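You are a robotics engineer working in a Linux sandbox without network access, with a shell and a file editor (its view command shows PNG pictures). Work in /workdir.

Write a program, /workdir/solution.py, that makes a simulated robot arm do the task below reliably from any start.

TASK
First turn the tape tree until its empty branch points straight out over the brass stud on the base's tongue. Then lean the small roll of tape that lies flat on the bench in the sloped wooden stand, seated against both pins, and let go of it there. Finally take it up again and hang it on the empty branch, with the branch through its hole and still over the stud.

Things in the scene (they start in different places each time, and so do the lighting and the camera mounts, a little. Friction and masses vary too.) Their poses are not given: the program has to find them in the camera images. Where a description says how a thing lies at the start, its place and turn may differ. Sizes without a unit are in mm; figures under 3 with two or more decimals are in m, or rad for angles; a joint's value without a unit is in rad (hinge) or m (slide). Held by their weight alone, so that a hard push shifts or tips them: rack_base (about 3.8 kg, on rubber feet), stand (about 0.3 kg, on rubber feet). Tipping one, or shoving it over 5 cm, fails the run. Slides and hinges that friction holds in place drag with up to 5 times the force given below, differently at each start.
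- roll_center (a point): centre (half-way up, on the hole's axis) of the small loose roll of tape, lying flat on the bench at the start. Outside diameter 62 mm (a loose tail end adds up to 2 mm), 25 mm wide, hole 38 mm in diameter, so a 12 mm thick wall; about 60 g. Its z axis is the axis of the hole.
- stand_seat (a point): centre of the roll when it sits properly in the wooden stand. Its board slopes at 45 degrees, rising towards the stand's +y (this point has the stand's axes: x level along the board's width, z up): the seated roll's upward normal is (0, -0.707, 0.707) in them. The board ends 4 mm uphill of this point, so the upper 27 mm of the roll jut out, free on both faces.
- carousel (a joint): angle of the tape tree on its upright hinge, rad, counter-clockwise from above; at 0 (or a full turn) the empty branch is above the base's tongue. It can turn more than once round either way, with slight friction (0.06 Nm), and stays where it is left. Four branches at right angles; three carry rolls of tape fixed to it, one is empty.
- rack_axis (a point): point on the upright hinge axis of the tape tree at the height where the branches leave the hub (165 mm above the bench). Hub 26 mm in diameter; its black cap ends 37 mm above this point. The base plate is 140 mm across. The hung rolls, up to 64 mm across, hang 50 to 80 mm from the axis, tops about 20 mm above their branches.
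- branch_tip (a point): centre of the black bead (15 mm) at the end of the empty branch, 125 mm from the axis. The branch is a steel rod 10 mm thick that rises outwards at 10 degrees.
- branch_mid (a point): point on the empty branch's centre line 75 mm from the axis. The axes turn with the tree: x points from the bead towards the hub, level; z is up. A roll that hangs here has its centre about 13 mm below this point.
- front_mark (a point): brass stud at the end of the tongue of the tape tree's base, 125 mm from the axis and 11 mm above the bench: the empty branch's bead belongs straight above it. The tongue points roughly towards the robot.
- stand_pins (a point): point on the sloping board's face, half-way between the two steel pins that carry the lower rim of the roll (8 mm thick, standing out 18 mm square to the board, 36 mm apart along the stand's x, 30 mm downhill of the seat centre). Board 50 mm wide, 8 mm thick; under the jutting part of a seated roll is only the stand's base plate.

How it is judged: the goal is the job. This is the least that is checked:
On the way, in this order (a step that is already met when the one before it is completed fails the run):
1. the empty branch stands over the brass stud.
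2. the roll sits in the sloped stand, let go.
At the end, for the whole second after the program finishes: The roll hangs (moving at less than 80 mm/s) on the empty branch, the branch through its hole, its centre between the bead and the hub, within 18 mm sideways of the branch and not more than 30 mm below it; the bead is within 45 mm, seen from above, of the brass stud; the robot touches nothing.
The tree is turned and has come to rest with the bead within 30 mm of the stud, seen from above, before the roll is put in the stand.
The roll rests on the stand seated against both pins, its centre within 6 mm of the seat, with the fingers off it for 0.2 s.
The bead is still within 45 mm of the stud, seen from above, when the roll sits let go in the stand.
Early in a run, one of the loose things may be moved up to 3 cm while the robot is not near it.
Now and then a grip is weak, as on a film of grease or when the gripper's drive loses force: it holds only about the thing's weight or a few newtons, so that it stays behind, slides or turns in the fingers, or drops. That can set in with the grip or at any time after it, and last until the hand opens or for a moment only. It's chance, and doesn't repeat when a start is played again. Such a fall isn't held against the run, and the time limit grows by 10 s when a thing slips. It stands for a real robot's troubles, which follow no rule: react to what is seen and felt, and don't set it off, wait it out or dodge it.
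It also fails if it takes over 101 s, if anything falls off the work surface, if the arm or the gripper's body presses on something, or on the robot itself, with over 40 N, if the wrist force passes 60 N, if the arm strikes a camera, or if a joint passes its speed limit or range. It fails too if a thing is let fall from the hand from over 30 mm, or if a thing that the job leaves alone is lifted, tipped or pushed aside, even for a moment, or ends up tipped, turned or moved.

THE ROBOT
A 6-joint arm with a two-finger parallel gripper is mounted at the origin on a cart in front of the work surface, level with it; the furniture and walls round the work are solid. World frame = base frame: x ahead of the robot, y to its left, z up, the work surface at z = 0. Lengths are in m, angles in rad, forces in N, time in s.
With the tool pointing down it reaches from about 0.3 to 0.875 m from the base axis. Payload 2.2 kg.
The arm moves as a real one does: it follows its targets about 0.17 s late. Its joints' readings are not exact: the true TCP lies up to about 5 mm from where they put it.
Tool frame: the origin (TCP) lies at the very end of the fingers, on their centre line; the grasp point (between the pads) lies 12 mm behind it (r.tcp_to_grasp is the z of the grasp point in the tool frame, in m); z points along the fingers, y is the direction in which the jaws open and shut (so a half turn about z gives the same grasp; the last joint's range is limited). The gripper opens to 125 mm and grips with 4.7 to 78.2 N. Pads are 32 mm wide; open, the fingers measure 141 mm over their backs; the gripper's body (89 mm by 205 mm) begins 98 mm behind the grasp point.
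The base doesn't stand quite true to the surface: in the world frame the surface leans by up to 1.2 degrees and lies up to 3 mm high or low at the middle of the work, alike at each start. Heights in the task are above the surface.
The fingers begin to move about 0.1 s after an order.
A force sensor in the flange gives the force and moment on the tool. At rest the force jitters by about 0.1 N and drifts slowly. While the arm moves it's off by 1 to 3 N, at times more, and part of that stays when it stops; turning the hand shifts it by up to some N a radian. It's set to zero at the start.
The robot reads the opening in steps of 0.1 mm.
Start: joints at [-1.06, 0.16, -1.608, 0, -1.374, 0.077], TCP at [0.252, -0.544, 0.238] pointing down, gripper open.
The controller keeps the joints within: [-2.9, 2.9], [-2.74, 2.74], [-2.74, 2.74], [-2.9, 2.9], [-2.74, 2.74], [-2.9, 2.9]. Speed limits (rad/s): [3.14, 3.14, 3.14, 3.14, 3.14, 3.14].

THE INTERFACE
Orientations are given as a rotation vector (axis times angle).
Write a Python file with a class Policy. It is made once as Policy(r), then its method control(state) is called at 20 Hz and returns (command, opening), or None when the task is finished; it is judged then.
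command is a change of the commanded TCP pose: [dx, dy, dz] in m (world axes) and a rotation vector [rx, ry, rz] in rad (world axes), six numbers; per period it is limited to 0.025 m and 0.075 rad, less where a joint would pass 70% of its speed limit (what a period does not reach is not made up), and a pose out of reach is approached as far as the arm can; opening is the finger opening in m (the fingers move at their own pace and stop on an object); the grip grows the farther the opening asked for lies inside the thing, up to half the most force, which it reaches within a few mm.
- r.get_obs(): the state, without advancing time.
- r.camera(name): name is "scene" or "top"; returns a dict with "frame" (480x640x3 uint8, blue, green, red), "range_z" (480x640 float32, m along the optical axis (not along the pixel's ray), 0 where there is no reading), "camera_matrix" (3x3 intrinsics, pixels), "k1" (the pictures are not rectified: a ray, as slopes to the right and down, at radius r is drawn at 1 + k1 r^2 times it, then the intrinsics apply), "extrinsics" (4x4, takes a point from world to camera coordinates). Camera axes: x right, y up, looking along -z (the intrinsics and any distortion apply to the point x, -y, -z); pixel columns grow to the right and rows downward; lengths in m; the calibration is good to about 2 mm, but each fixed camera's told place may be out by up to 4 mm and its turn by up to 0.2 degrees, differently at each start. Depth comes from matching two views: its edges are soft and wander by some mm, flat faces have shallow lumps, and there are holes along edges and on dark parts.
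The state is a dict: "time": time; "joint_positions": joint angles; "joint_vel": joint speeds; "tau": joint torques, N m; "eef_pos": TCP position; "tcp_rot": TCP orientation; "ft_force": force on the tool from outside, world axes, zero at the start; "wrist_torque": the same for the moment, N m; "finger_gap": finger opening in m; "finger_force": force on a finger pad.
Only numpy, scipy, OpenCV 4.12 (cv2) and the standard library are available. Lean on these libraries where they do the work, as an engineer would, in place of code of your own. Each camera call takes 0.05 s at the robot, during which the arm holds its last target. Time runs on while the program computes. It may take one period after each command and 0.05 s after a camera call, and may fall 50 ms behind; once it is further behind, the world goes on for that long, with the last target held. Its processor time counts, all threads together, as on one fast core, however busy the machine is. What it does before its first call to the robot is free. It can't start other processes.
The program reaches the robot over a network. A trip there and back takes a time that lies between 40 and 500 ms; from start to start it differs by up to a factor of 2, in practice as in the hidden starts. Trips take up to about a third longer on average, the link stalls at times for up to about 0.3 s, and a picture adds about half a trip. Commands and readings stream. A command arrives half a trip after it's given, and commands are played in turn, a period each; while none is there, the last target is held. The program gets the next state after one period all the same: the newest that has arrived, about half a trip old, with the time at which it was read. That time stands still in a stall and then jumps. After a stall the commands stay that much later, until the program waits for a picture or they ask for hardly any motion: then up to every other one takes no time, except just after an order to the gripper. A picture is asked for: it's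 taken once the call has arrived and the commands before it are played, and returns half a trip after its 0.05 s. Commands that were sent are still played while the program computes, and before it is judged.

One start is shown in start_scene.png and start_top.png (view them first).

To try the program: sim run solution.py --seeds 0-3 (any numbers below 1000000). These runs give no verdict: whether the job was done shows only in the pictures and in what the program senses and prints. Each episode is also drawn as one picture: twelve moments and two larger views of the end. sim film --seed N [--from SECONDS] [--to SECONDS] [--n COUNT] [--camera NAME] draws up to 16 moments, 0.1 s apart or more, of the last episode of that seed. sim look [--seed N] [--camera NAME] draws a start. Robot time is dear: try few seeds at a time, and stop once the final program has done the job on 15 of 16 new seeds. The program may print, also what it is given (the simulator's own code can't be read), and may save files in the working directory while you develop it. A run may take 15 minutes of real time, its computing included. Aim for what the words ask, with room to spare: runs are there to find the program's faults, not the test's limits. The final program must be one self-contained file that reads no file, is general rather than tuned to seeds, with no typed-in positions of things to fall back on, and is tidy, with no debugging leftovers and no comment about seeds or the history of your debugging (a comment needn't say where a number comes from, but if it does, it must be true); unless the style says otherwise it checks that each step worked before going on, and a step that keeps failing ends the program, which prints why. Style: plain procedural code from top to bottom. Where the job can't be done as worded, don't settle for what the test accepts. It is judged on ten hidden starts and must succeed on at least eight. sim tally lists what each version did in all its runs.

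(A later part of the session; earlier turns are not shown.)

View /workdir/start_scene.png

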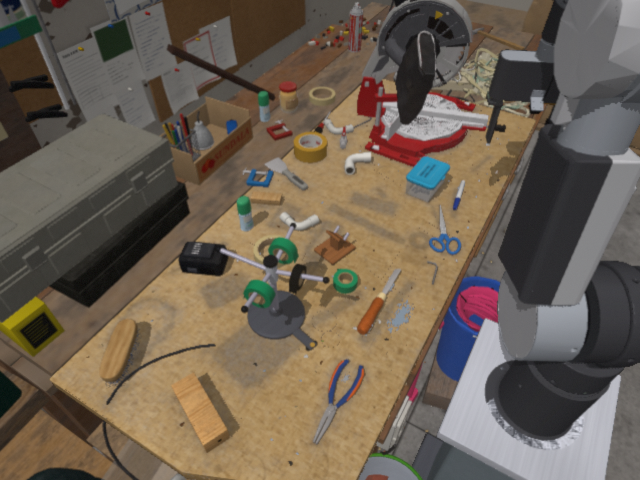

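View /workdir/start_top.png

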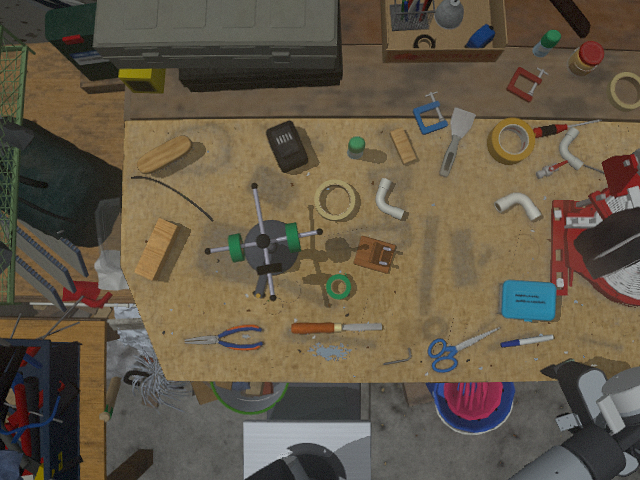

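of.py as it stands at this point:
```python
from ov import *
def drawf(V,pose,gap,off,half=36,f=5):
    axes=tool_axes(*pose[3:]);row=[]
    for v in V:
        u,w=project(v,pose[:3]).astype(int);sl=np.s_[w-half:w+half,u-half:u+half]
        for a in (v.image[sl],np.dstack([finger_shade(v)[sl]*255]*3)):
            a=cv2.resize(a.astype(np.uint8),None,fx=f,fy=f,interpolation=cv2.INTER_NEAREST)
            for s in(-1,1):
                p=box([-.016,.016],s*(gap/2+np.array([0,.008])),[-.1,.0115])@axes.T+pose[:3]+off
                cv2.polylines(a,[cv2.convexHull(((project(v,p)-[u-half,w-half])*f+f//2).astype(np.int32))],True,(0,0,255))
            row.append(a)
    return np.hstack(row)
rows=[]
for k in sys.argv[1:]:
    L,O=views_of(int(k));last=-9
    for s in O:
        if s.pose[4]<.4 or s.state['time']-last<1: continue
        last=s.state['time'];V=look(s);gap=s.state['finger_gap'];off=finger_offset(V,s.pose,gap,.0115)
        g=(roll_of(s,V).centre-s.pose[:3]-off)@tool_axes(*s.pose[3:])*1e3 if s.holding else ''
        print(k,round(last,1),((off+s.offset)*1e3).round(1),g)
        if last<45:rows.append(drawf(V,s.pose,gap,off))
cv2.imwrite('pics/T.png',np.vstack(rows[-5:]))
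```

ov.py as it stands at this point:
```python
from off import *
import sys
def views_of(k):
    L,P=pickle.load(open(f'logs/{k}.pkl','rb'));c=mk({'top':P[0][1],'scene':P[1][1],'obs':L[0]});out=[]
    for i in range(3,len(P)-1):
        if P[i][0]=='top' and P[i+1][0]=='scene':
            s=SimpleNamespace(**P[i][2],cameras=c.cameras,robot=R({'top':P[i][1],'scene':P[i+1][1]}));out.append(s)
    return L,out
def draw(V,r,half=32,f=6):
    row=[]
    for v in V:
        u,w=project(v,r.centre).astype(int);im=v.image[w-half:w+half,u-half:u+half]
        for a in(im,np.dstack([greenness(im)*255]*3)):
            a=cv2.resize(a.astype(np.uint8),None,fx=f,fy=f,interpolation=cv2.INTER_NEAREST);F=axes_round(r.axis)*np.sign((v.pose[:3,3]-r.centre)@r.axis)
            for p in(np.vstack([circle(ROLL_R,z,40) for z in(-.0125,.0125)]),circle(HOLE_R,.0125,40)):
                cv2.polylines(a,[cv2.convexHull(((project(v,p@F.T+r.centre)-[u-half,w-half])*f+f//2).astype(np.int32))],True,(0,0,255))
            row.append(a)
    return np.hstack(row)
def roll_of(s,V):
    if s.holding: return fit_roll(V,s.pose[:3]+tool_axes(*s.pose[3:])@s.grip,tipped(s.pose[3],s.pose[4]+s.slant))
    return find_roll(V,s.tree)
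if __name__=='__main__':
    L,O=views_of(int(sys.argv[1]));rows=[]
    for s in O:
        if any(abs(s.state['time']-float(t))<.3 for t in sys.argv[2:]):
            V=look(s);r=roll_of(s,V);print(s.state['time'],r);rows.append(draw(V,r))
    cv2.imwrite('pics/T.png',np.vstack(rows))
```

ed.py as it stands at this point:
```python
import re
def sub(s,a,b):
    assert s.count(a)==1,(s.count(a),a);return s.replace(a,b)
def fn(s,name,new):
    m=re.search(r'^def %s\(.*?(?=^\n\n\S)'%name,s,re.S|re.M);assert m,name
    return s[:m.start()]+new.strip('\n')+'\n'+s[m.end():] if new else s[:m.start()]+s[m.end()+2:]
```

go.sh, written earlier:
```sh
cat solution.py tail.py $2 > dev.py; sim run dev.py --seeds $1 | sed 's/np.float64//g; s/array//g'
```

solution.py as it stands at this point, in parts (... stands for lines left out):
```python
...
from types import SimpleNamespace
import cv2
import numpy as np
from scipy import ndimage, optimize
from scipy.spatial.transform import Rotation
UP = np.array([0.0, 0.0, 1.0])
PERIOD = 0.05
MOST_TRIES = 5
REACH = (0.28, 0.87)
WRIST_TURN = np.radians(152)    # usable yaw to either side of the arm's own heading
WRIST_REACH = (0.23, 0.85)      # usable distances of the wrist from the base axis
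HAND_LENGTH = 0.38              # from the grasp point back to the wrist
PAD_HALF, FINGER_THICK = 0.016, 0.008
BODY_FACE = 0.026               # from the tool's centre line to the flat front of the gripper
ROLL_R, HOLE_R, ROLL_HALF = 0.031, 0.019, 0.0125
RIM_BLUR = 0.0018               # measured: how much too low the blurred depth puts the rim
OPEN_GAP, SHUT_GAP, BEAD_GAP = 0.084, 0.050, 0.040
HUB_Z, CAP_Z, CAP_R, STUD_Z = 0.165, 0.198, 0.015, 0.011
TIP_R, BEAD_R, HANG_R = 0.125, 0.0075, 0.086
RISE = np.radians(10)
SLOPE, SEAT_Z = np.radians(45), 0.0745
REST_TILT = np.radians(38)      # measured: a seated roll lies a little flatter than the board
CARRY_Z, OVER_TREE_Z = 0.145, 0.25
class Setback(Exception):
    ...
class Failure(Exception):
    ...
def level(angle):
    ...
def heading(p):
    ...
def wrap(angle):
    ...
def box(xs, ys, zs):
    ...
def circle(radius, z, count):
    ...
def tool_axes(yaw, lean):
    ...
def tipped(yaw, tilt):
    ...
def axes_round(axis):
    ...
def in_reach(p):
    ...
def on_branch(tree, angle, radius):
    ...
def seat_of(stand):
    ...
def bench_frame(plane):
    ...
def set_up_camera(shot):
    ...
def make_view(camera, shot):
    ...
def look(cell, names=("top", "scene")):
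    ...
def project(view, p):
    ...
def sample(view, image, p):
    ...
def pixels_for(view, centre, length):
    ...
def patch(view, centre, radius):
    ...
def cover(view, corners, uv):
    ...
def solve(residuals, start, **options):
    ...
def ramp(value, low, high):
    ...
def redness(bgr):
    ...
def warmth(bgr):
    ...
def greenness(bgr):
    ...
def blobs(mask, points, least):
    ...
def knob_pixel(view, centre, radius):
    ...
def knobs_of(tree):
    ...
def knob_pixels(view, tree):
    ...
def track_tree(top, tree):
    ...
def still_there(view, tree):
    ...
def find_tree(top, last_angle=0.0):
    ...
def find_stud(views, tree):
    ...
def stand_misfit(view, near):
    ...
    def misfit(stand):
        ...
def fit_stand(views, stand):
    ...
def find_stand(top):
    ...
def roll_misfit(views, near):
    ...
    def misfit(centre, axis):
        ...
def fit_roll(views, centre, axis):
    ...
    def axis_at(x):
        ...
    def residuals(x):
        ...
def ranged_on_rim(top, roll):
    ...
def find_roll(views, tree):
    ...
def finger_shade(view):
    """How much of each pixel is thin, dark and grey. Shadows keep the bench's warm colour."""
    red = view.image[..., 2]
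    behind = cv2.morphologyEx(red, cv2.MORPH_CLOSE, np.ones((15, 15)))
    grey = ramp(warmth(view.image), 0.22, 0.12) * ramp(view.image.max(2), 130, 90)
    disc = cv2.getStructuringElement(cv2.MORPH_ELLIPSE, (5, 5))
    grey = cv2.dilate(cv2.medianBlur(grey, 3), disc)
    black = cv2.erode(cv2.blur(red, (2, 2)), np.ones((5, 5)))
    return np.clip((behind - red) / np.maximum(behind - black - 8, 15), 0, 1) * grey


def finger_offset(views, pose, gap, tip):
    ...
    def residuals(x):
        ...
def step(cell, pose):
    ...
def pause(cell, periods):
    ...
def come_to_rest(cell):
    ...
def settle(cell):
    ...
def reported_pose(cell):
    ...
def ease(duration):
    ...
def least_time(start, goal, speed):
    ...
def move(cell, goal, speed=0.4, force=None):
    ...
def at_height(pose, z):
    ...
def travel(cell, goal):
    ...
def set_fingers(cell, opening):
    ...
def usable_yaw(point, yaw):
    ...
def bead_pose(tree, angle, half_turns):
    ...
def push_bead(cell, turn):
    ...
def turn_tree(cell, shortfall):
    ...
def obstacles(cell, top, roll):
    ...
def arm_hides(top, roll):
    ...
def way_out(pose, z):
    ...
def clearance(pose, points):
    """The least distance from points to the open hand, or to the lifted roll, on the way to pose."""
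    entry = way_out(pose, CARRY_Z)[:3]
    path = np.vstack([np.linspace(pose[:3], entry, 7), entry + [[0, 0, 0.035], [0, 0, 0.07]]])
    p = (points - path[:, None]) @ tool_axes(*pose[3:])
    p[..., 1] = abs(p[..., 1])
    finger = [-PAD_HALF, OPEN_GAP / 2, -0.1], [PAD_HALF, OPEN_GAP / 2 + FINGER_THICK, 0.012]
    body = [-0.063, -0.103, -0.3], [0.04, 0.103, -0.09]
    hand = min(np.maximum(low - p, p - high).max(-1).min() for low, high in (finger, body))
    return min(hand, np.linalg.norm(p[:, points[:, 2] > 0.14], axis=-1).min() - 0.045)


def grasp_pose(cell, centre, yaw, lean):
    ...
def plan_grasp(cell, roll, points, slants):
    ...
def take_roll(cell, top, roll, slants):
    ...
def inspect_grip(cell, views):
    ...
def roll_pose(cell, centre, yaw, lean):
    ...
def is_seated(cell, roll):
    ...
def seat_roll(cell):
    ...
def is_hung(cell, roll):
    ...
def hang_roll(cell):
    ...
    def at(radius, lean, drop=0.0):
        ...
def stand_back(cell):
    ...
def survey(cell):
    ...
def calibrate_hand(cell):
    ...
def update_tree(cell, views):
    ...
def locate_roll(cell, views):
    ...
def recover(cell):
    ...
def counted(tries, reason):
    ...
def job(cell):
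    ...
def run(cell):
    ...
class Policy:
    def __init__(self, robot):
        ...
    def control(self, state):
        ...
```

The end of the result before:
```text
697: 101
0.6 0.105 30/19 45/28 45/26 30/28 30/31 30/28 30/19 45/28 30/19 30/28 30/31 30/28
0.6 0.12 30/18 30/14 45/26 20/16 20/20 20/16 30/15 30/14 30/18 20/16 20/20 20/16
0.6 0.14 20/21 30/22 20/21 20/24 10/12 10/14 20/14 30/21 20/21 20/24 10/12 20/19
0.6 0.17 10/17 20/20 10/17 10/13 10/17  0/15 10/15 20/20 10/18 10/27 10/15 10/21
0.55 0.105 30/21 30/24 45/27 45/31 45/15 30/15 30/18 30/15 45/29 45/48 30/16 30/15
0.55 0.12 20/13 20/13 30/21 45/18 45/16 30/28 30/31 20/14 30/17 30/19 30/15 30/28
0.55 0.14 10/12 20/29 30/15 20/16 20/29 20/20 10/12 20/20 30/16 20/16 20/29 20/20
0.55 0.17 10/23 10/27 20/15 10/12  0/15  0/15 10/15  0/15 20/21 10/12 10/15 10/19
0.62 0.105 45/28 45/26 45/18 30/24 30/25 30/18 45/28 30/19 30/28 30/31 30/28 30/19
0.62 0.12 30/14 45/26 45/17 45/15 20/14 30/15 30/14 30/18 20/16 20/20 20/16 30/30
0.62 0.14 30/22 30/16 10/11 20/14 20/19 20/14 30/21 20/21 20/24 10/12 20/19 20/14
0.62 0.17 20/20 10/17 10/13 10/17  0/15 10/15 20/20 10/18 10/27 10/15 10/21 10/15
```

```bash
cd /workdir; sed -i 's/The least distance from points to the open hand, or to the lifted roll, on the way to pose./The least distance from points to the open hand or the lifted roll on the way to pose./' solution.py; awk 'length>100{print FNR": "length}' solution.py; md5sum solution.py; sim run solution.py --seeds 200-203; sim run solution.py --seeds 204-207
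```

```text
38ab8ea7f78caa5cc263b34ad6e69409  solution.py
seed 200: ran (45.31 s, 0.47 s of it while the program computed)
  peaks (forces smoothed over 0.04 s; joint_speed as a share of its limit): {'wrist_N': 2.66, 'joint_speed': 0.6}
  printed:
    The roll sits in the stand, 1.5 mm off the seat.
    Done: the roll hangs, with the bead 0.3 mm off the stud.
seed 201: ran (47.79 s, 0.62 s of it while the program computed)
  peaks (forces smoothed over 0.04 s; joint_speed as a share of its limit): {'wrist_N': 2.7, 'joint_speed': 0.57}
  printed:
    The roll sits in the stand, 1.2 mm off the seat.
    Done: the roll hangs, with the bead 0.1 mm off the stud.
seed 202: ran (59.26 s, 0.41 s of it while the program computed)
  peaks (forces smoothed over 0.04 s; joint_speed as a share of its limit): {'wrist_N': 4.39, 'joint_speed': 0.61}
  printed:
    The roll sits in the stand, 1.1 mm off the seat.
    Done: the roll hangs, with the bead 1.0 mm off the stud.
seed 203: ran (46.44 s, 0.4 s of it while the program computed)
  peaks (forces smoothed over 0.04 s; joint_speed as a share of its limit): {'wrist_N': 2.82, 'joint_speed': 0.61}
  printed:
    The roll sits in the stand, 2.1 mm off the seat.
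    Done: the roll hangs, with the bead 2.6 mm off the stud.
seed 200 drawn, picture: /workdir/pics/film_48_200.png
seed 201 drawn, picture: /workdir/pics/film_48_201.png
seed 202 drawn, picture: /workdir/pics/film_48_202.png
seed 203 drawn, picture: /workdir/pics/film_48_203.png
4 run
seed 204: ran (44.54 s, 0.48 s of it while the program computed)
  peaks (forces smoothed over 0.04 s; joint_speed as a share of its limit): {'wrist_N': 2.39, 'joint_speed': 0.59}
  printed:
    The roll sits in the stand, 1.9 mm off the seat.
    Done: the roll hangs, with the bead 1.3 mm off the stud.
seed 205: ran (49.52 s, 0.47 s of it while the program computed)
  peaks (forces smoothed over 0.04 s; joint_speed as a share of its limit): {'wrist_N': 3.01, 'joint_speed': 0.64}
  printed:
    The roll sits in the stand, 0.9 mm off the seat.
    Done: the roll hangs, with the bead 0.8 mm off the stud.
seed 206: ran (56.83 s, 0.53 s of it while the program computed)
  peaks (forces smoothed over 0.04 s; joint_speed as a share of its limit): {'wrist_N': 19.99, 'joint_speed': 0.69}
  printed:
    The roll sits in the stand, 1.4 mm off the seat.
    Done: the roll hangs, with the bead 0.1 mm off the stud.
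seed 207: ran (55.75 s, 0.87 s of it while the program computed)
  peaks (forces smoothed over 0.04 s; joint_speed as a share of its limit): {'wrist_N': 3.89, 'joint_speed': 0.64}
  printed:
    The roll sits in the stand, 1.8 mm off the seat.
    Done: the roll hangs, with the bead 3.7 mm off the stud.
seed 204 drawn, picture: /workdir/pics/film_52_204.png
seed 205 drawn, picture: /workdir/pics/film_52_205.png
seed 206 drawn, picture: /workdir/pics/film_52_206.png
seed 207 drawn, picture: /workdir/pics/film_52_207.png
4 run
```

View /workdir/pics/film_52_206.png

```bash
cd /workdir; bash go.sh 206 | cut -c1-200
```

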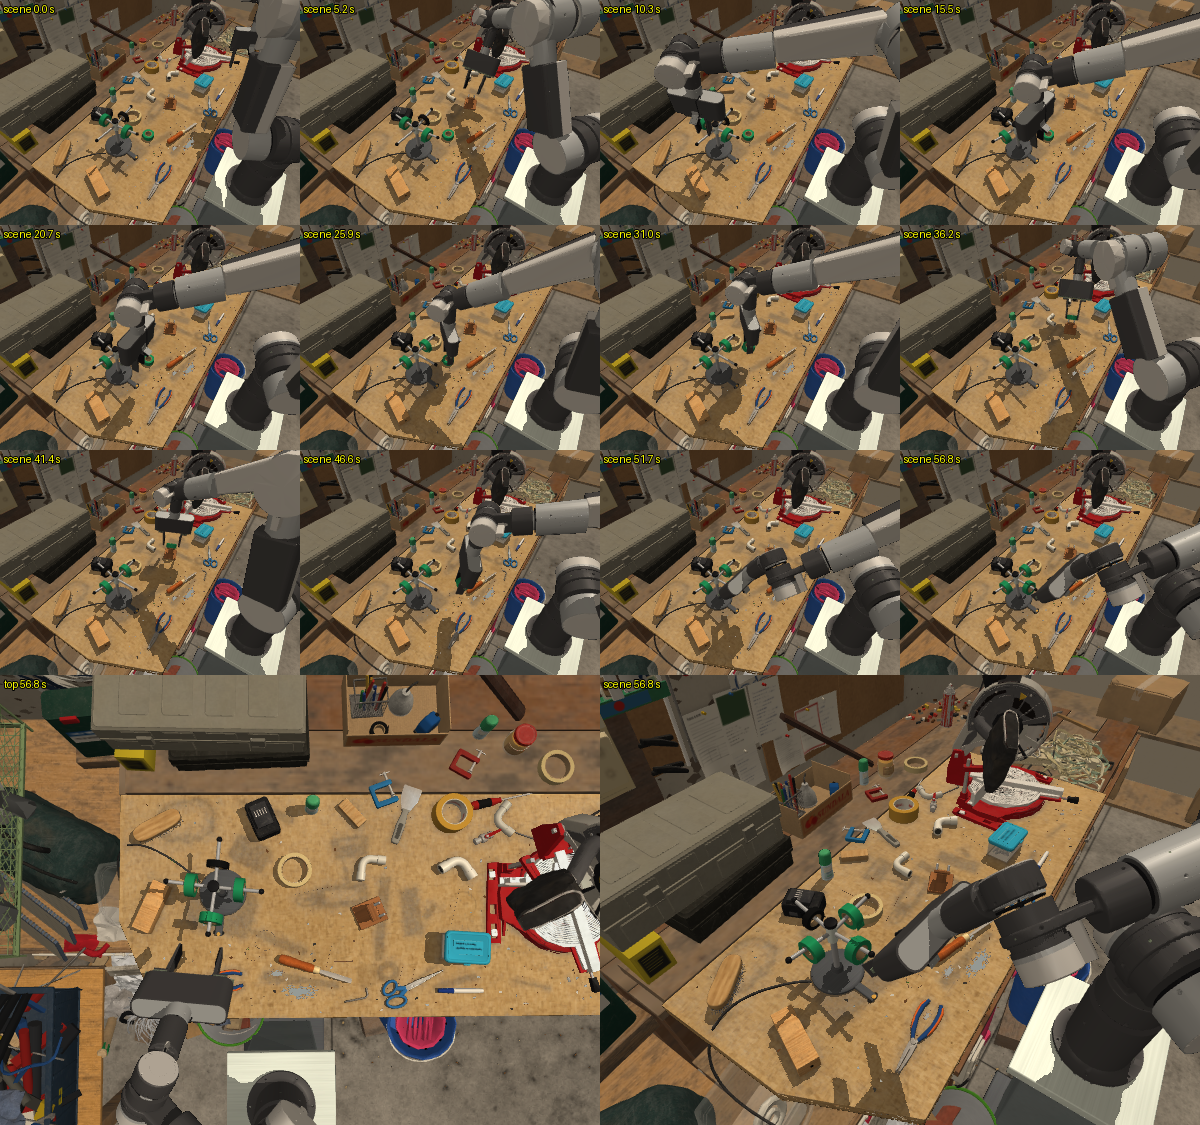

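```text
seed 206: ran (66.74 s, 0.76 s of it while the program computed)
  peaks (forces smoothed over 0.04 s; joint_speed as a share of its limit): {'wrist_N': 2.82, 'joint_speed': 0.65}
  printed:
      0.0 track_tree (([633.9, 152.9,   0.1]), 'err mm', (0.1))
      4.8   miss 4.3
      5.2 calibrate_hand [ 2.4 -5.2  4.5]
      5.2 track_tree (([620.7, 167.2,  90. ]), 'err mm', (-183.3))
     15.3   guarded 10 peak [ 1.   1.5 -1.6]
     16.9 track_tree (([620.3, 167.4, 170.7]), 'err mm', (-6.2))
     20.7   guarded 10 peak [-0.3  0.1  1.8]
     22.3 track_tree (([620.3, 167.3, 173.4]), 'err mm', (-0.3))
     22.3 locate_roll (([535.3,  17.1,  12.5]), ([  0.,   0., 100.]), (0.054), 'stand', ([ 557.3, -274.3,  112.4]), 'vs seat', ([152.5,  90.8, 240.2]), 'vs branch', ([ -18.8, -158.9,  167.7]))
     22.3 plan_grasp (([535.3,  17.1,  19.5,  45. ,   0. ]), 'room', 22)
     27.4   guarded 10 peak [ 0.8 -0.3  1.2]
     27.9 set_fingers (61.1, 39.1, ([ 0.9, -1. ,  1.8]))
    Setback: the roll slipped out of the fingers.
     29.3 set_fingers (84.0, 0.0, ([ 1. , -0.8,  0.6]))
     32.9 track_tree (([620.3, 167.2, 173.5]), 'err mm', (-0.2))
     32.9 locate_roll (([528.5,  21.7,  12.5]), ([  0.,   0., 100.]), (0.056), 'stand', ([ 557.2, -274.2,  112.3]), 'vs seat', ([157.4,  85.7, 245.1]), 'vs branch', ([ -11.3, -155. ,  167.7]))
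     32.9 plan_grasp (([528.5,  21.7,  19.5,  45. ,   0. ]), 'room', 24)
     38.8   guarded 10 peak [-0.2  1.   0. ]
     39.3 set_fingers (61.1, 39.1, ([ 1. , -0.8,  2. ]))
     44.2 inspect_grip (([-2.1,  1.8,  8.8]), (0.0))
     47.0   guarded 10 peak [1.1 0.9 0.6]
     47.6 set_fingers (84.0, 0.0, ([1.2, 0.5, 0.9]))
     49.0 track_tree (([620.4, 167.3, 173.5]), 'err mm', (-0.3))
     49.0 locate_roll (([ 557.1, -273.1,   73.9]), ([ 24., -59.,  77.]), (0.052), 'stand', ([ 557. , -274.4,  112.1]), 'vs seat', ([0.4, 0.6, 1.3]), 'vs branch', ([ -73.5, -444.8,  106.3]))
    The roll sits in the stand, 1.4 mm off the seat.
     49.0 plan_grasp (([ 558.1, -275.4,   68.4,  112.1,  -24. ]), 'room', 48)
     53.0   guarded 10 peak [-0.3  1.3  0.6]
     53.4 set_fingers (60.8, 39.1, ([ 1. , -0.5,  2.1]))
     57.7 track_tree (([620.3, 167.2, 173.5]), 'err mm', (-0.2))
     57.7 inspect_grip (([-14.7,  -4.7,  -6.6]), (62.0))
     61.8   guarded 6 peak [ 1.4 -0.4  0.5]
     62.5 set_fingers (94.0, 0.0, ([ 0.5, -0.5,  0.2]))
     64.7 track_tree (([620.3, 167.3, 173.4]), 'err mm', (-0.3))
     64.7 locate_roll (([539.7, 176.9, 168.7]), ([ 97., -15., -19.]), (0.041), 'stand', ([ 557. , -274.4,  112.1]), 'vs seat', ([366.9, 153.9, 233.6]), 'vs branch', ([-4.8,  0.4, 11.5]))
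    Done: the roll hangs, with the bead 0.3 mm off the stud.
    log 26 qmax [1.07, 0.85, 2.27, 0.56, 1.83, 2.6]
seed 206 drawn, picture: /workdir/pics/film_53_206.png
1 run
```

```bash
cd /workdir; sed -i 's/if last<45:/if last<50:/' of.py; OMP_NUM_THREADS=1 python3 of.py 26; cat > o13.py <<'E'
from ov import *
for k in range(12,27):
    L,O=views_of(k);s=O[0];V=look(s);A=tool_axes(*s.pose[3:]);out=[]
    for v in V:
        p=(patch(v,s.pose[:3]+A@[BODY_FACE,0,-.13],.06)[2]-s.pose[:3])@A;q=p[(abs(p-[BODY_FACE,0,-.131])<[.025,.06,.019]).all(1),0];out.append((len(q),round(np.median(q)*1e3-26,1).item() if hasattr(round(np.median(q)),'item') else round(float(np.median(q))*1e3-26,1)))
    print(k,out,(finger_offset(V,s.pose,.084,.0115)@A*1e3).round(1),[round(float(c.plane@[.55,-.1,1])*1e3,1) for c in s.cameras.values()])
E
OMP_NUM_THREADS=1 python3 o13.py
```

View /workdir/pics/T.png

```text
26 5.2 [ 2.4 -5.2  4.5] 
26 44.2 [ 2.5 -1.1 -1.2] [-2.5559  0.1692  2.0278]
26 49.0 [ 3.4 -3.9  4.5] 
12 [(413, -0.6), (603, 1.5)] [ 0.9  4.5 -1.1] [3.0, 0.9]
13 [(435, -3.7), (662, -3.9)] [-3.7  4.3  1.3] [-2.4, -0.0]
14 [(491, -1.1), (833, 0.4)] [-0.3  4.4  3.7] [1.9, -2.8]
15 [(555, -1.0), (646, 2.2)] [ 0.5  1.7 -0.6] [2.8, 0.2]
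16 [(558, -0.4), (615, 0.6)] [0.1 7.8 3.6] [-2.1, 1.0]
17 [(544, 2.3), (693, 3.4)] [2.8 2.9 1.2] [5.8, 0.9]
18 [(605, -1.2), (632, -1.8)] [-1.5 -2.3  1.6] [1.2, -5.2]
19 [(464, 1.6), (605, 4.1)] [3.1 2.1 4.2] [-0.1, -1.7]
20 [(567, -0.7), (640, 1.6)] [0.3 4.4 0.3] [0.3, 4.3]
21 [(503, 6.0), (704, 5.9)] [ 5.9  1.  -0.7] [3.4, -2.1]
22 [(563, -5.8), (620, -5.3)] [-5.5  0.7  3.2] [0.9, -8.5]
23 [(592, 1.3), (662, 1.3)] [1.3 1.9 3.4] [2.4, -5.7]
24 [(562, -3.7), (617, -1.4)] [-2.7  4.4  3.8] [-3.6, -2.4]
25 [(602, -2.0), (640, -1.9)] [-1.9  4.3  3.3] [-3.6, -2.4]
26 [(462, -2.8), (670, -1.7)] [-2.2  2.4 -6.5] [-0.2, -4.7]
```

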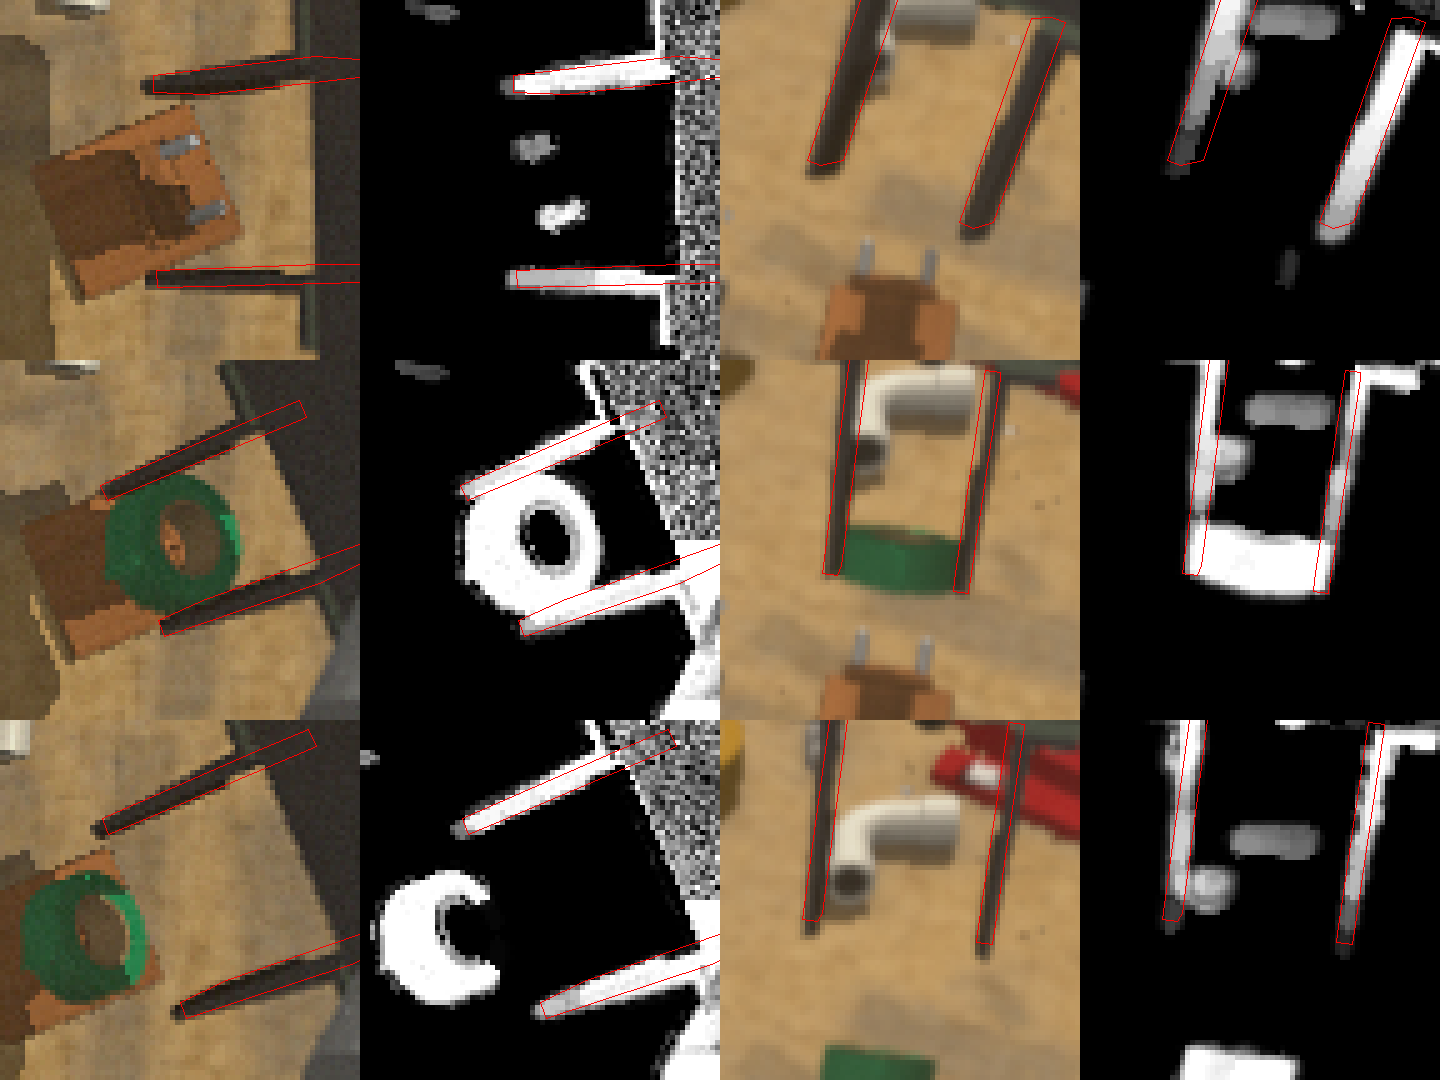

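```bash
cd /workdir; cat > o14.py <<'E'
from ov import *
def mk2(f):
    def g(view):
        red=view.image[...,2];behind=cv2.morphologyEx(red,cv2.MORPH_CLOSE,np.ones((15,15)));w=warmth(view.image)
        b=np.median(w[::4,::4][(abs(view.points[::4,::4,2])<.005)&in_reach(view.points[::4,::4])]);g.b=b
        grey=ramp(w,*f(b))*ramp(view.image.max(2),130,90)
        grey=cv2.dilate(cv2.medianBlur(grey.astype(np.float32),3),cv2.getStructuringElement(cv2.MORPH_ELLIPSE,(5,5)))
        black=cv2.erode(cv2.blur(red,(2,2)),np.ones((5,5)))
        return np.clip((behind-red)/np.maximum(behind-black-8,15),0,1)*grey
    return g
VAR=[mk2(lambda b:(.22,.12)),mk2(lambda b:(b-.11,b-.19)),mk2(lambda b:(.75*b,.55*b)),mk2(lambda b:(.9*b,.7*b)),mk2(lambda b:(2,1))]
for k in list(range(4,27)):
    L,O=views_of(k)
    for s in [O[0]]+[s for s in O if not s.holding and s.pose[4]>.5 and s.state['time']>20][:1]:
        V=look(s);A=tool_axes(*s.pose[3:]);o=[]
        for f in VAR:S.finger_shade=f;o.append((finger_offset(V,s.pose,.084,.0115)+s.offset)@A)
        print(k,round(float(f.b),2),(np.array(o)[:,2]*1e3).round(1),end='   ')
    print()
E
OMP_NUM_THREADS=1 python3 o14.py
```

```text
4 0.29 [7.3 7.1 7.4 7.5 7.5]   
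5 0.33 [6.4 6.5 6.6 6.8 7. ]   5 0.33 [6.7 7.  7.4 7.6 8.1]   
6 0.27 [1.5 0.4 1.6 2.  2.3]   6 0.27 [2.6 1.6 2.7 3.5 3.9]   
7 0.28 [1.  0.6 0.9 0.9 1.1]   7 0.28 [0.9 0.5 0.9 1.5 1.7]   
8 0.29 [7.  6.8 7.1 7.3 7.3]   8 0.29 [6.7 6.7 6.7 6.7 6.9]   
9 0.32 [4.7 4.6 4.8 5.1 5.3]   9 0.32 [3.3 3.3 3.5 4.  4.3]   
10 0.3 [1.8 1.3 2.7 3.5 5.2]   10 0.3 [1.  0.6 1.9 2.3 2.6]   
11 0.28 [1.3 1.2 1.3 1.2 1.3]   11 0.28 [1.8 1.4 2.  2.2 2.3]   
12 0.28 [-1.1 -4.6 -0.6  0.2  0.7]   12 0.28 [-2.8 -4.  -2.6 -1.8 -1.5]   
13 0.28 [1.3 1.2 1.3 1.2 1.3]   13 0.28 [1.7 1.5 1.8 2.1 2.3]   
14 0.29 [3.7 2.5 4.2 5.1 7.4]   14 0.29 [1.8 0.5 2.2 3.2 4. ]   
15 0.34 [-0.6  0.3  1.3  2.1  2.5]   15 0.34 [-1.2 -0.7 -0.2  0.6  2.4]   
16 0.28 [3.6 3.4 3.6 4.1 4.5]   16 0.28 [3.3 3.2 3.4 3.5 3.7]   
17 0.31 [1.2 1.  1.6 1.9 2.2]   17 0.31 [1.2 1.1 1.6 1.8 1.9]   
18 0.29 [1.6 1.5 1.6 1.6 1.7]   18 0.29 [5.3 5.  5.7 6.2 6.9]   
19 0.27 [4.2 3.8 4.3 4.6 5.3]   19 0.28 [5.9 5.7 6.  6.1 6.3]   
20 0.27 [ 0.3 -0.2  0.4  0.6  0.7]   20 0.27 [-0.7 -2.8 -0.6 -0.4  0.4]   
Traceback (most recent call last):
  File "/workdir/o14.py", line 16, in <module>
    for f in VAR:S.finger_shade=f;o.append((finger_offset(V,s.pose,.084,.0115)+s.offset)@A)
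                                            ~~~~~~~~~~~~~^^^^^^^^^^^^^^^^^^^^^
  File "/workdir/solution.py", line 495, in finger_offset
    raise Setback("the fingers cannot be made out")
solution.Setback: the fingers cannot be made out
```

```bash
cd /workdir; python3 - <<'E'
s=open('o14.py').read()
s=s.replace("for f in VAR:S.finger_shade=f;o.append((finger_offset(V,s.pose,.084,.0115)+s.offset)@A)","""for f in VAR:
            S.finger_shade=f
            try:o.append((finger_offset(V,s.pose,.084,.0115)+s.offset)@A)
            except Setback:o.append([np.nan]*3)""").replace("range(4,27)","range(21,27)")
open('o14.py','w').write(s)
E
OMP_NUM_THREADS=1 python3 o14.py
```

```text
21 0.29 [-0.7  nan  1.4  3.6  4.5]   21 0.29 [ 2.  -0.8  3.   4.1  4.4]   
22 0.3 [3.2 3.1 3.3 3.6 4.3]   22 0.3 [2.7 2.4 2.8 3.1 3.9]   
23 0.29 [3.4 2.6 3.9 4.4 5. ]   23 0.29 [4.3 3.4 4.8 5.6 5.9]   
24 0.28 [3.8 3.6 3.8 4.2 4.6]   
25 0.28 [3.3 3.  3.4 3.6 4.2]   25 0.28 [5.9 5.8 5.9 6.  6.2]   
26 0.3 [ -6.5 -16.8   0.7   2.    2.6]   26 0.3 [ -6.4 -13.4   0.3   2.    2.5]
```

```bash
cd /workdir; cat > e17.py <<'E'
from ed import *
s=open('solution.py').read()
s=sub(s,'''    grey = ramp(warmth(view.image), 0.22, 0.12) * ramp(view.image.max(2), 130, 90)
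''','''    warm = warmth(view.image)
    bench = np.median(warm[(abs(view.points[..., 2]) < 0.005) & in_reach(view.points)])
    grey = ramp(warm, 0.9 * bench, 0.7 * bench) * ramp(view.image.max(2), 130, 90)
''')
open('solution.py','w').write(s)
E
python3 e17.py; OMP_NUM_THREADS=1 python3 of.py 26 21 | head -4; md5sum solution.py; sim run solution.py --seeds 300-303; sim run solution.py --seeds 304-307
```

```text
26 5.2 [ 2.  -0.9 -2.9] 
26 44.2 [ 2.1 -0.3 -2.7] [-2.5559  0.2607  0.2256]
26 49.0 [ 1.7 -0.1 -2.8] 
21 5.0 [ 1.   6.9 -0.2] 
ab173aad2632aa65b3825c29634f0e20  solution.py
seed 300: ran (45.65 s, 0.88 s of it while the program computed)
  peaks (forces smoothed over 0.04 s; joint_speed as a share of its limit): {'wrist_N': 2.95, 'joint_speed': 0.64}
  printed:
    The roll sits in the stand, 1.1 mm off the seat.
    Done: the roll hangs, with the bead 2.6 mm off the stud.
seed 301: ran (43.88 s, 0.45 s of it while the program computed)
  peaks (forces smoothed over 0.04 s; joint_speed as a share of its limit): {'wrist_N': 2.26, 'joint_speed': 0.62}
  printed:
    The roll sits in the stand, 1.4 mm off the seat.
    Done: the roll hangs, with the bead 2.7 mm off the stud.
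seed 302: ran (48.68 s, 0.53 s of it while the program computed)
  peaks (forces smoothed over 0.04 s; joint_speed as a share of its limit): {'wrist_N': 2.79, 'joint_speed': 0.58}
  printed:
    The roll sits in the stand, 1.4 mm off the seat.
    Done: the roll hangs, with the bead 2.6 mm off the stud.
seed 303: ran (50.17 s, 0.49 s of it while the program computed)
  peaks (forces smoothed over 0.04 s; joint_speed as a share of its limit): {'wrist_N': 3.77, 'joint_speed': 0.65}
  printed:
    Setback: the tape tree cannot be made out.
    The roll sits in the stand, 1.5 mm off the seat.
    Done: the roll hangs, with the bead 2.0 mm off the stud.
seed 300 drawn, picture: /workdir/pics/film_57_300.png
seed 301 drawn, picture: /workdir/pics/film_57_301.png
seed 302 drawn, picture: /workdir/pics/film_57_302.png
seed 303 drawn, picture: /workdir/pics/film_57_303.png
4 run
seed 304: ran (48.02 s, 0.49 s of it while the program computed)
  peaks (forces smoothed over 0.04 s; joint_speed as a share of its limit): {'wrist_N': 2.87, 'joint_speed': 0.67}
  printed:
    The roll sits in the stand, 1.1 mm off the seat.
    Done: the roll hangs, with the bead 4.9 mm off the stud.
seed 305: ran (49.75 s, 0.83 s of it while the program computed)
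  peaks (forces smoothed over 0.04 s; joint_speed as a share of its limit): {'wrist_N': 2.65, 'joint_speed': 0.6}
  printed:
    The roll sits in the stand, 1.4 mm off the seat.
    Done: the roll hangs, with the bead 1.7 mm off the stud.
seed 306: ran (53.93 s, 0.6 s of it while the program computed)
  peaks (forces smoothed over 0.04 s; joint_speed as a share of its limit): {'wrist_N': 2.78, 'joint_speed': 0.61}
  printed:
    The roll sits in the stand, 1.0 mm off the seat.
    Done: the roll hangs, with the bead 0.9 mm off the stud.
seed 307: ran (56.59 s, 0.47 s of it while the program computed)
  peaks (forces smoothed over 0.04 s; joint_speed as a share of its limit): {'wrist_N': 4.14, 'joint_speed': 0.57}
  printed:
    The roll sits in the stand, 1.4 mm off the seat.
    Done: the roll hangs, with the bead 1.3 mm off the stud.
seed 304 drawn, picture: /workdir/pics/film_61_304.png
seed 305 drawn, picture: /workdir/pics/film_61_305.png
seed 306 drawn, picture: /workdir/pics/film_61_306.png
seed 307 drawn, picture: /workdir/pics/film_61_307.png
4 run
```

```bash
cd /workdir; sim run solution.py --seeds 308-311; sim run solution.py --seeds 312-315; python3 - <<'E'
import cv2,glob,numpy as np
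T=[]
for k in range(300,316):
    im=cv2.imread(glob.glob(f'pics/film_*_{k}.png')[0]);a=im[675+140:675+330,130:340];b=im[675+190:675+380,600+150:600+360]
    t=cv2.resize(np.hstack([a,b]),None,fx=1.15,fy=1.15,interpolation=cv2.INTER_CUBIC);cv2.putText(t,str(k),(4,16),0,.6,(255,255,255),2);T.append(t)
cv2.imwrite('pics/T.png',np.vstack([np.hstack(T[i:i+4]) for i in range(0,16,4)]))
E
```

View /workdir/pics/T.png

View /workdir/pics/film_57_303.png

```text
seed 308: ran (47.69 s, 0.59 s of it while the program computed)
  peaks (forces smoothed over 0.04 s; joint_speed as a share of its limit): {'wrist_N': 2.5, 'joint_speed': 0.63}
  printed:
    The roll sits in the stand, 1.9 mm off the seat.
    Done: the roll hangs, with the bead 1.7 mm off the stud.
seed 309: ran (53.46 s, 0.52 s of it while the program computed)
  peaks (forces smoothed over 0.04 s; joint_speed as a share of its limit): {'wrist_N': 2.76, 'joint_speed': 0.64}
  printed:
    The roll sits in the stand, 1.3 mm off the seat.
    Done: the roll hangs, with the bead 0.4 mm off the stud.
seed 310: ran (54.22 s, 0.53 s of it while the program computed)
  peaks (forces smoothed over 0.04 s; joint_speed as a share of its limit): {'wrist_N': 2.65, 'joint_speed': 0.56}
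  printed:
    The roll sits in the stand, 1.0 mm off the seat.
    Done: the roll hangs, with the bead 4.8 mm off the stud.
seed 311: ran (45.42 s, 0.79 s of it while the program computed)
  peaks (forces smoothed over 0.04 s; joint_speed as a share of its limit): {'wrist_N': 3.22, 'joint_speed': 0.51}
  printed:
    The roll sits in the stand, 1.4 mm off the seat.
    Done: the roll hangs, with the bead 1.1 mm off the stud.
seed 308 drawn, picture: /workdir/pics/film_65_308.png
seed 309 drawn, picture: /workdir/pics/film_65_309.png
seed 310 drawn, picture: /workdir/pics/film_65_310.png
seed 311 drawn, picture: /workdir/pics/film_65_311.png
4 run
seed 312: ran (61.63 s, 0.87 s of it while the program computed)
  peaks (forces smoothed over 0.04 s; joint_speed as a share of its limit): {'wrist_N': 3.63, 'joint_speed': 0.62}
  printed:
    Setback: the roll slipped out of the fingers.
    The roll sits in the stand, 1.9 mm off the seat.
    Done: the roll hangs, with the bead 0.8 mm off the stud.
seed 313: ran (54.79 s, 0.68 s of it while the program computed)
  peaks (forces smoothed over 0.04 s; joint_speed as a share of its limit): {'wrist_N': 3.69, 'joint_speed': 0.6}
  printed:
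    The roll sits in the stand, 1.4 mm off the seat.
    Done: the roll hangs, with the bead 1.3 mm off the stud.
seed 314: ran (47.26 s, 0.53 s of it while the program computed)
  peaks (forces smoothed over 0.04 s; joint_speed as a share of its limit): {'wrist_N': 2.84, 'joint_speed': 0.65}
  printed:
    The roll sits in the stand, 1.5 mm off the seat.
    Done: the roll hangs, with the bead 0.3 mm off the stud.
seed 315: ran (53.3 s, 0.68 s of it while the program computed)
  peaks (forces smoothed over 0.04 s; joint_speed as a share of its limit): {'wrist_N': 2.4, 'joint_speed': 0.64}
  printed:
    The roll sits in the stand, 1.6 mm off the seat.
    Done: the roll hangs, with the bead 1.8 mm off the stud.
seed 312 drawn, picture: /workdir/pics/film_69_312.png
seed 313 drawn, picture: /workdir/pics/film_69_313.png
seed 314 drawn, picture: /workdir/pics/film_69_314.png
seed 315 drawn, picture: /workdir/pics/film_69_315.png
4 run
```

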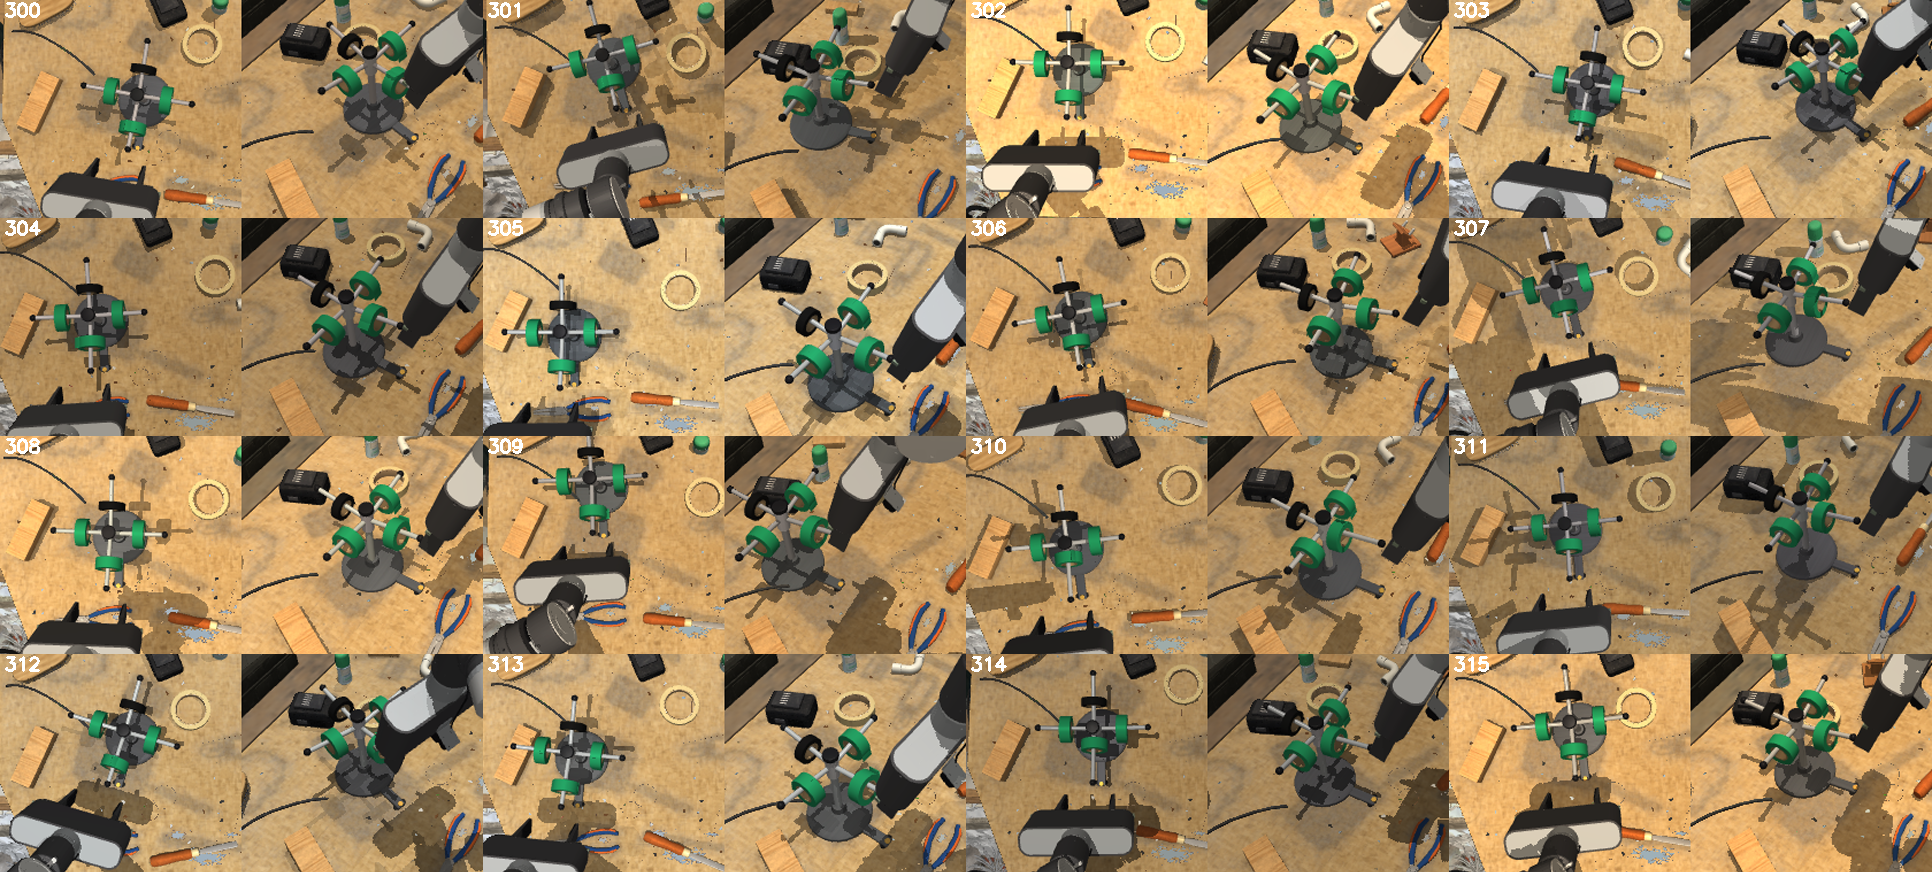

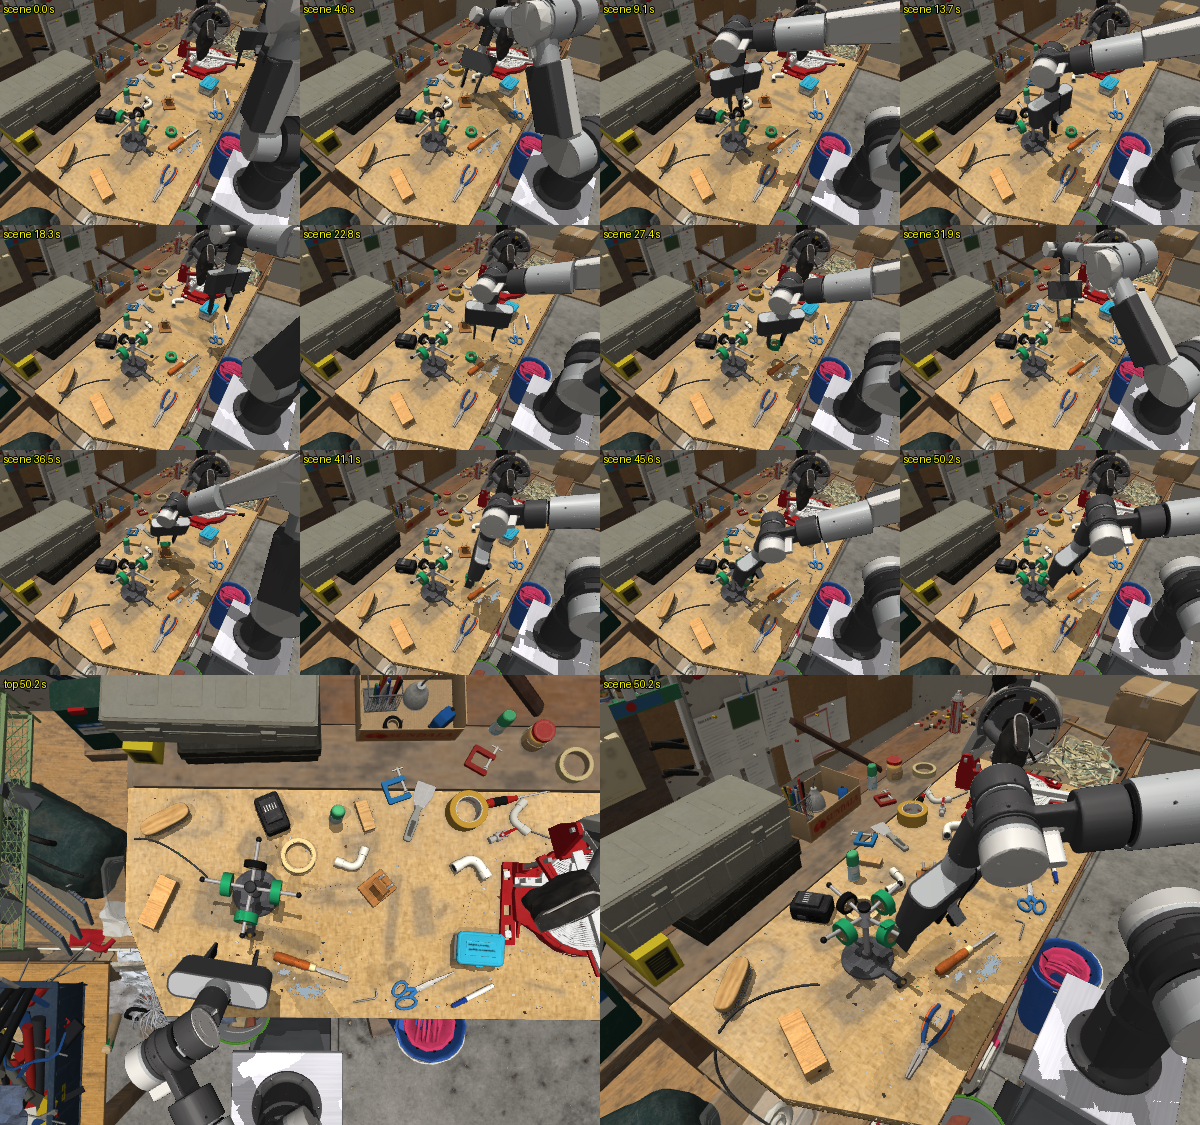

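```bash
cd /workdir; md5sum solution.py; grep -n 'print\|open(\|seed\|^import\|^from' solution.py; awk 'length>100' solution.py; for f in $(grep -o '^def [a-z_]*' solution.py | cut -c5-); do [ $(grep -cw $f solution.py) -lt 2 ] && echo unused $f; done; sim tally | tail -30; mkdir -p dev; mv *.py *.sh *.txt *.pkl data logs dev/ 2>/dev/null; mv dev/solution.py .; rm -rf __pycache__; ls
```

```text
ab173aad2632aa65b3825c29634f0e20  solution.py
9:from types import SimpleNamespace
11:import cv2
12:import numpy as np
13:from scipy import ndimage, optimize
14:from scipy.spatial.transform import Rotation
1003:                print(f"Done: the roll hangs, with the bead {1000 * bead_off:.1f} mm off the stud.")
1014:                print(f"The roll sits in the stand, {1000 * seat_off:.1f} mm off the seat.")
1020:            print(f"Setback: {setback}.")
1030:        print(f"Giving up: {reason}.")
versions 1-8: 25 runs
version 9, dev.py: 4 runs, on seeds 3,6-8; peak wrist force 4 N, highest fall 2 mm, largest shift of a thing to be left alone 7 mm
version 10, dev.py: 2 runs, on seeds 9-10; peak wrist force 3 N, highest fall 94 mm, largest shift of a thing to be left alone 7 mm
version 11, dev.py: 2 runs, on seeds 11-12; peak wrist force 4 N, highest fall 113 mm, largest shift of a thing to be left alone 7 mm
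version 12, dev.py: 2 runs, on seeds 13-14; peak wrist force 3 N, highest fall 133 mm, largest shift of a thing to be left alone 39 mm
version 13, dev.py: 2 runs, on seeds 15-16; peak wrist force 5 N, highest fall 1 mm, largest shift of a thing to be left alone 7 mm
version 14, solution.py: 4 runs, on seeds 100-103; peak wrist force 6 N, highest fall 1 mm, largest shift of a thing to be left alone 7 mm
version 15, dev.py: 1 runs, on seeds 101; peak wrist force 20 N, highest fall 0 mm, largest shift of a thing to be left alone 7 mm
version 16, dev.py: 1 runs, on seeds 101; peak wrist force 20 N, highest fall 0 mm, largest shift of a thing to be left alone 7 mm
version 17, dev.py: 1 runs, on seeds 101; peak wrist force 3 N, highest fall 0 mm, largest shift of a thing to be left alone 7 mm
version 18, solution.py: 8 runs, on seeds 200-207; peak wrist force 20 N, highest fall 1 mm, largest shift of a thing to be left alone 7 mm
version 19, dev.py: 1 runs, on seeds 206; peak wrist force 3 N, highest fall 1 mm, largest shift of a thing to be left alone 7 mm
version 20, solution.py as it stands: 16 runs, on seeds 300-315; peak wrist force 4 N, highest fall 1 mm, largest shift of a thing to be left alone 7 mm
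dev
pics
solution.py
start_scene.png
start_top.png
```

```bash
cd /workdir; cat > dev/idle.py <<'E'
import numpy as np
class Policy:
    def __init__(s,r): pass
    def control(s,st): return None if st['time']>20 else (np.zeros(6),.125)
E
sim run dev/idle.py --seeds 101; sim tally | tail -2
```

```text
seed 101: ran (21.4 s)
  peaks (forces smoothed over 0.04 s; joint_speed as a share of its limit): {'wrist_N': 0.15, 'joint_speed': 0.0}
seed 101 drawn, picture: /workdir/pics/film_70_101.png
1 run
version 20, solution.py as it stands: 16 runs, on seeds 300-315; peak wrist force 4 N, highest fall 1 mm, largest shift of a thing to be left alone 7 mm
version 21, dev/idle.py: 1 runs, on seeds 101; peak wrist force 0 N, highest fall 0 mm, largest shift of a thing to be left alone 7 mm
```

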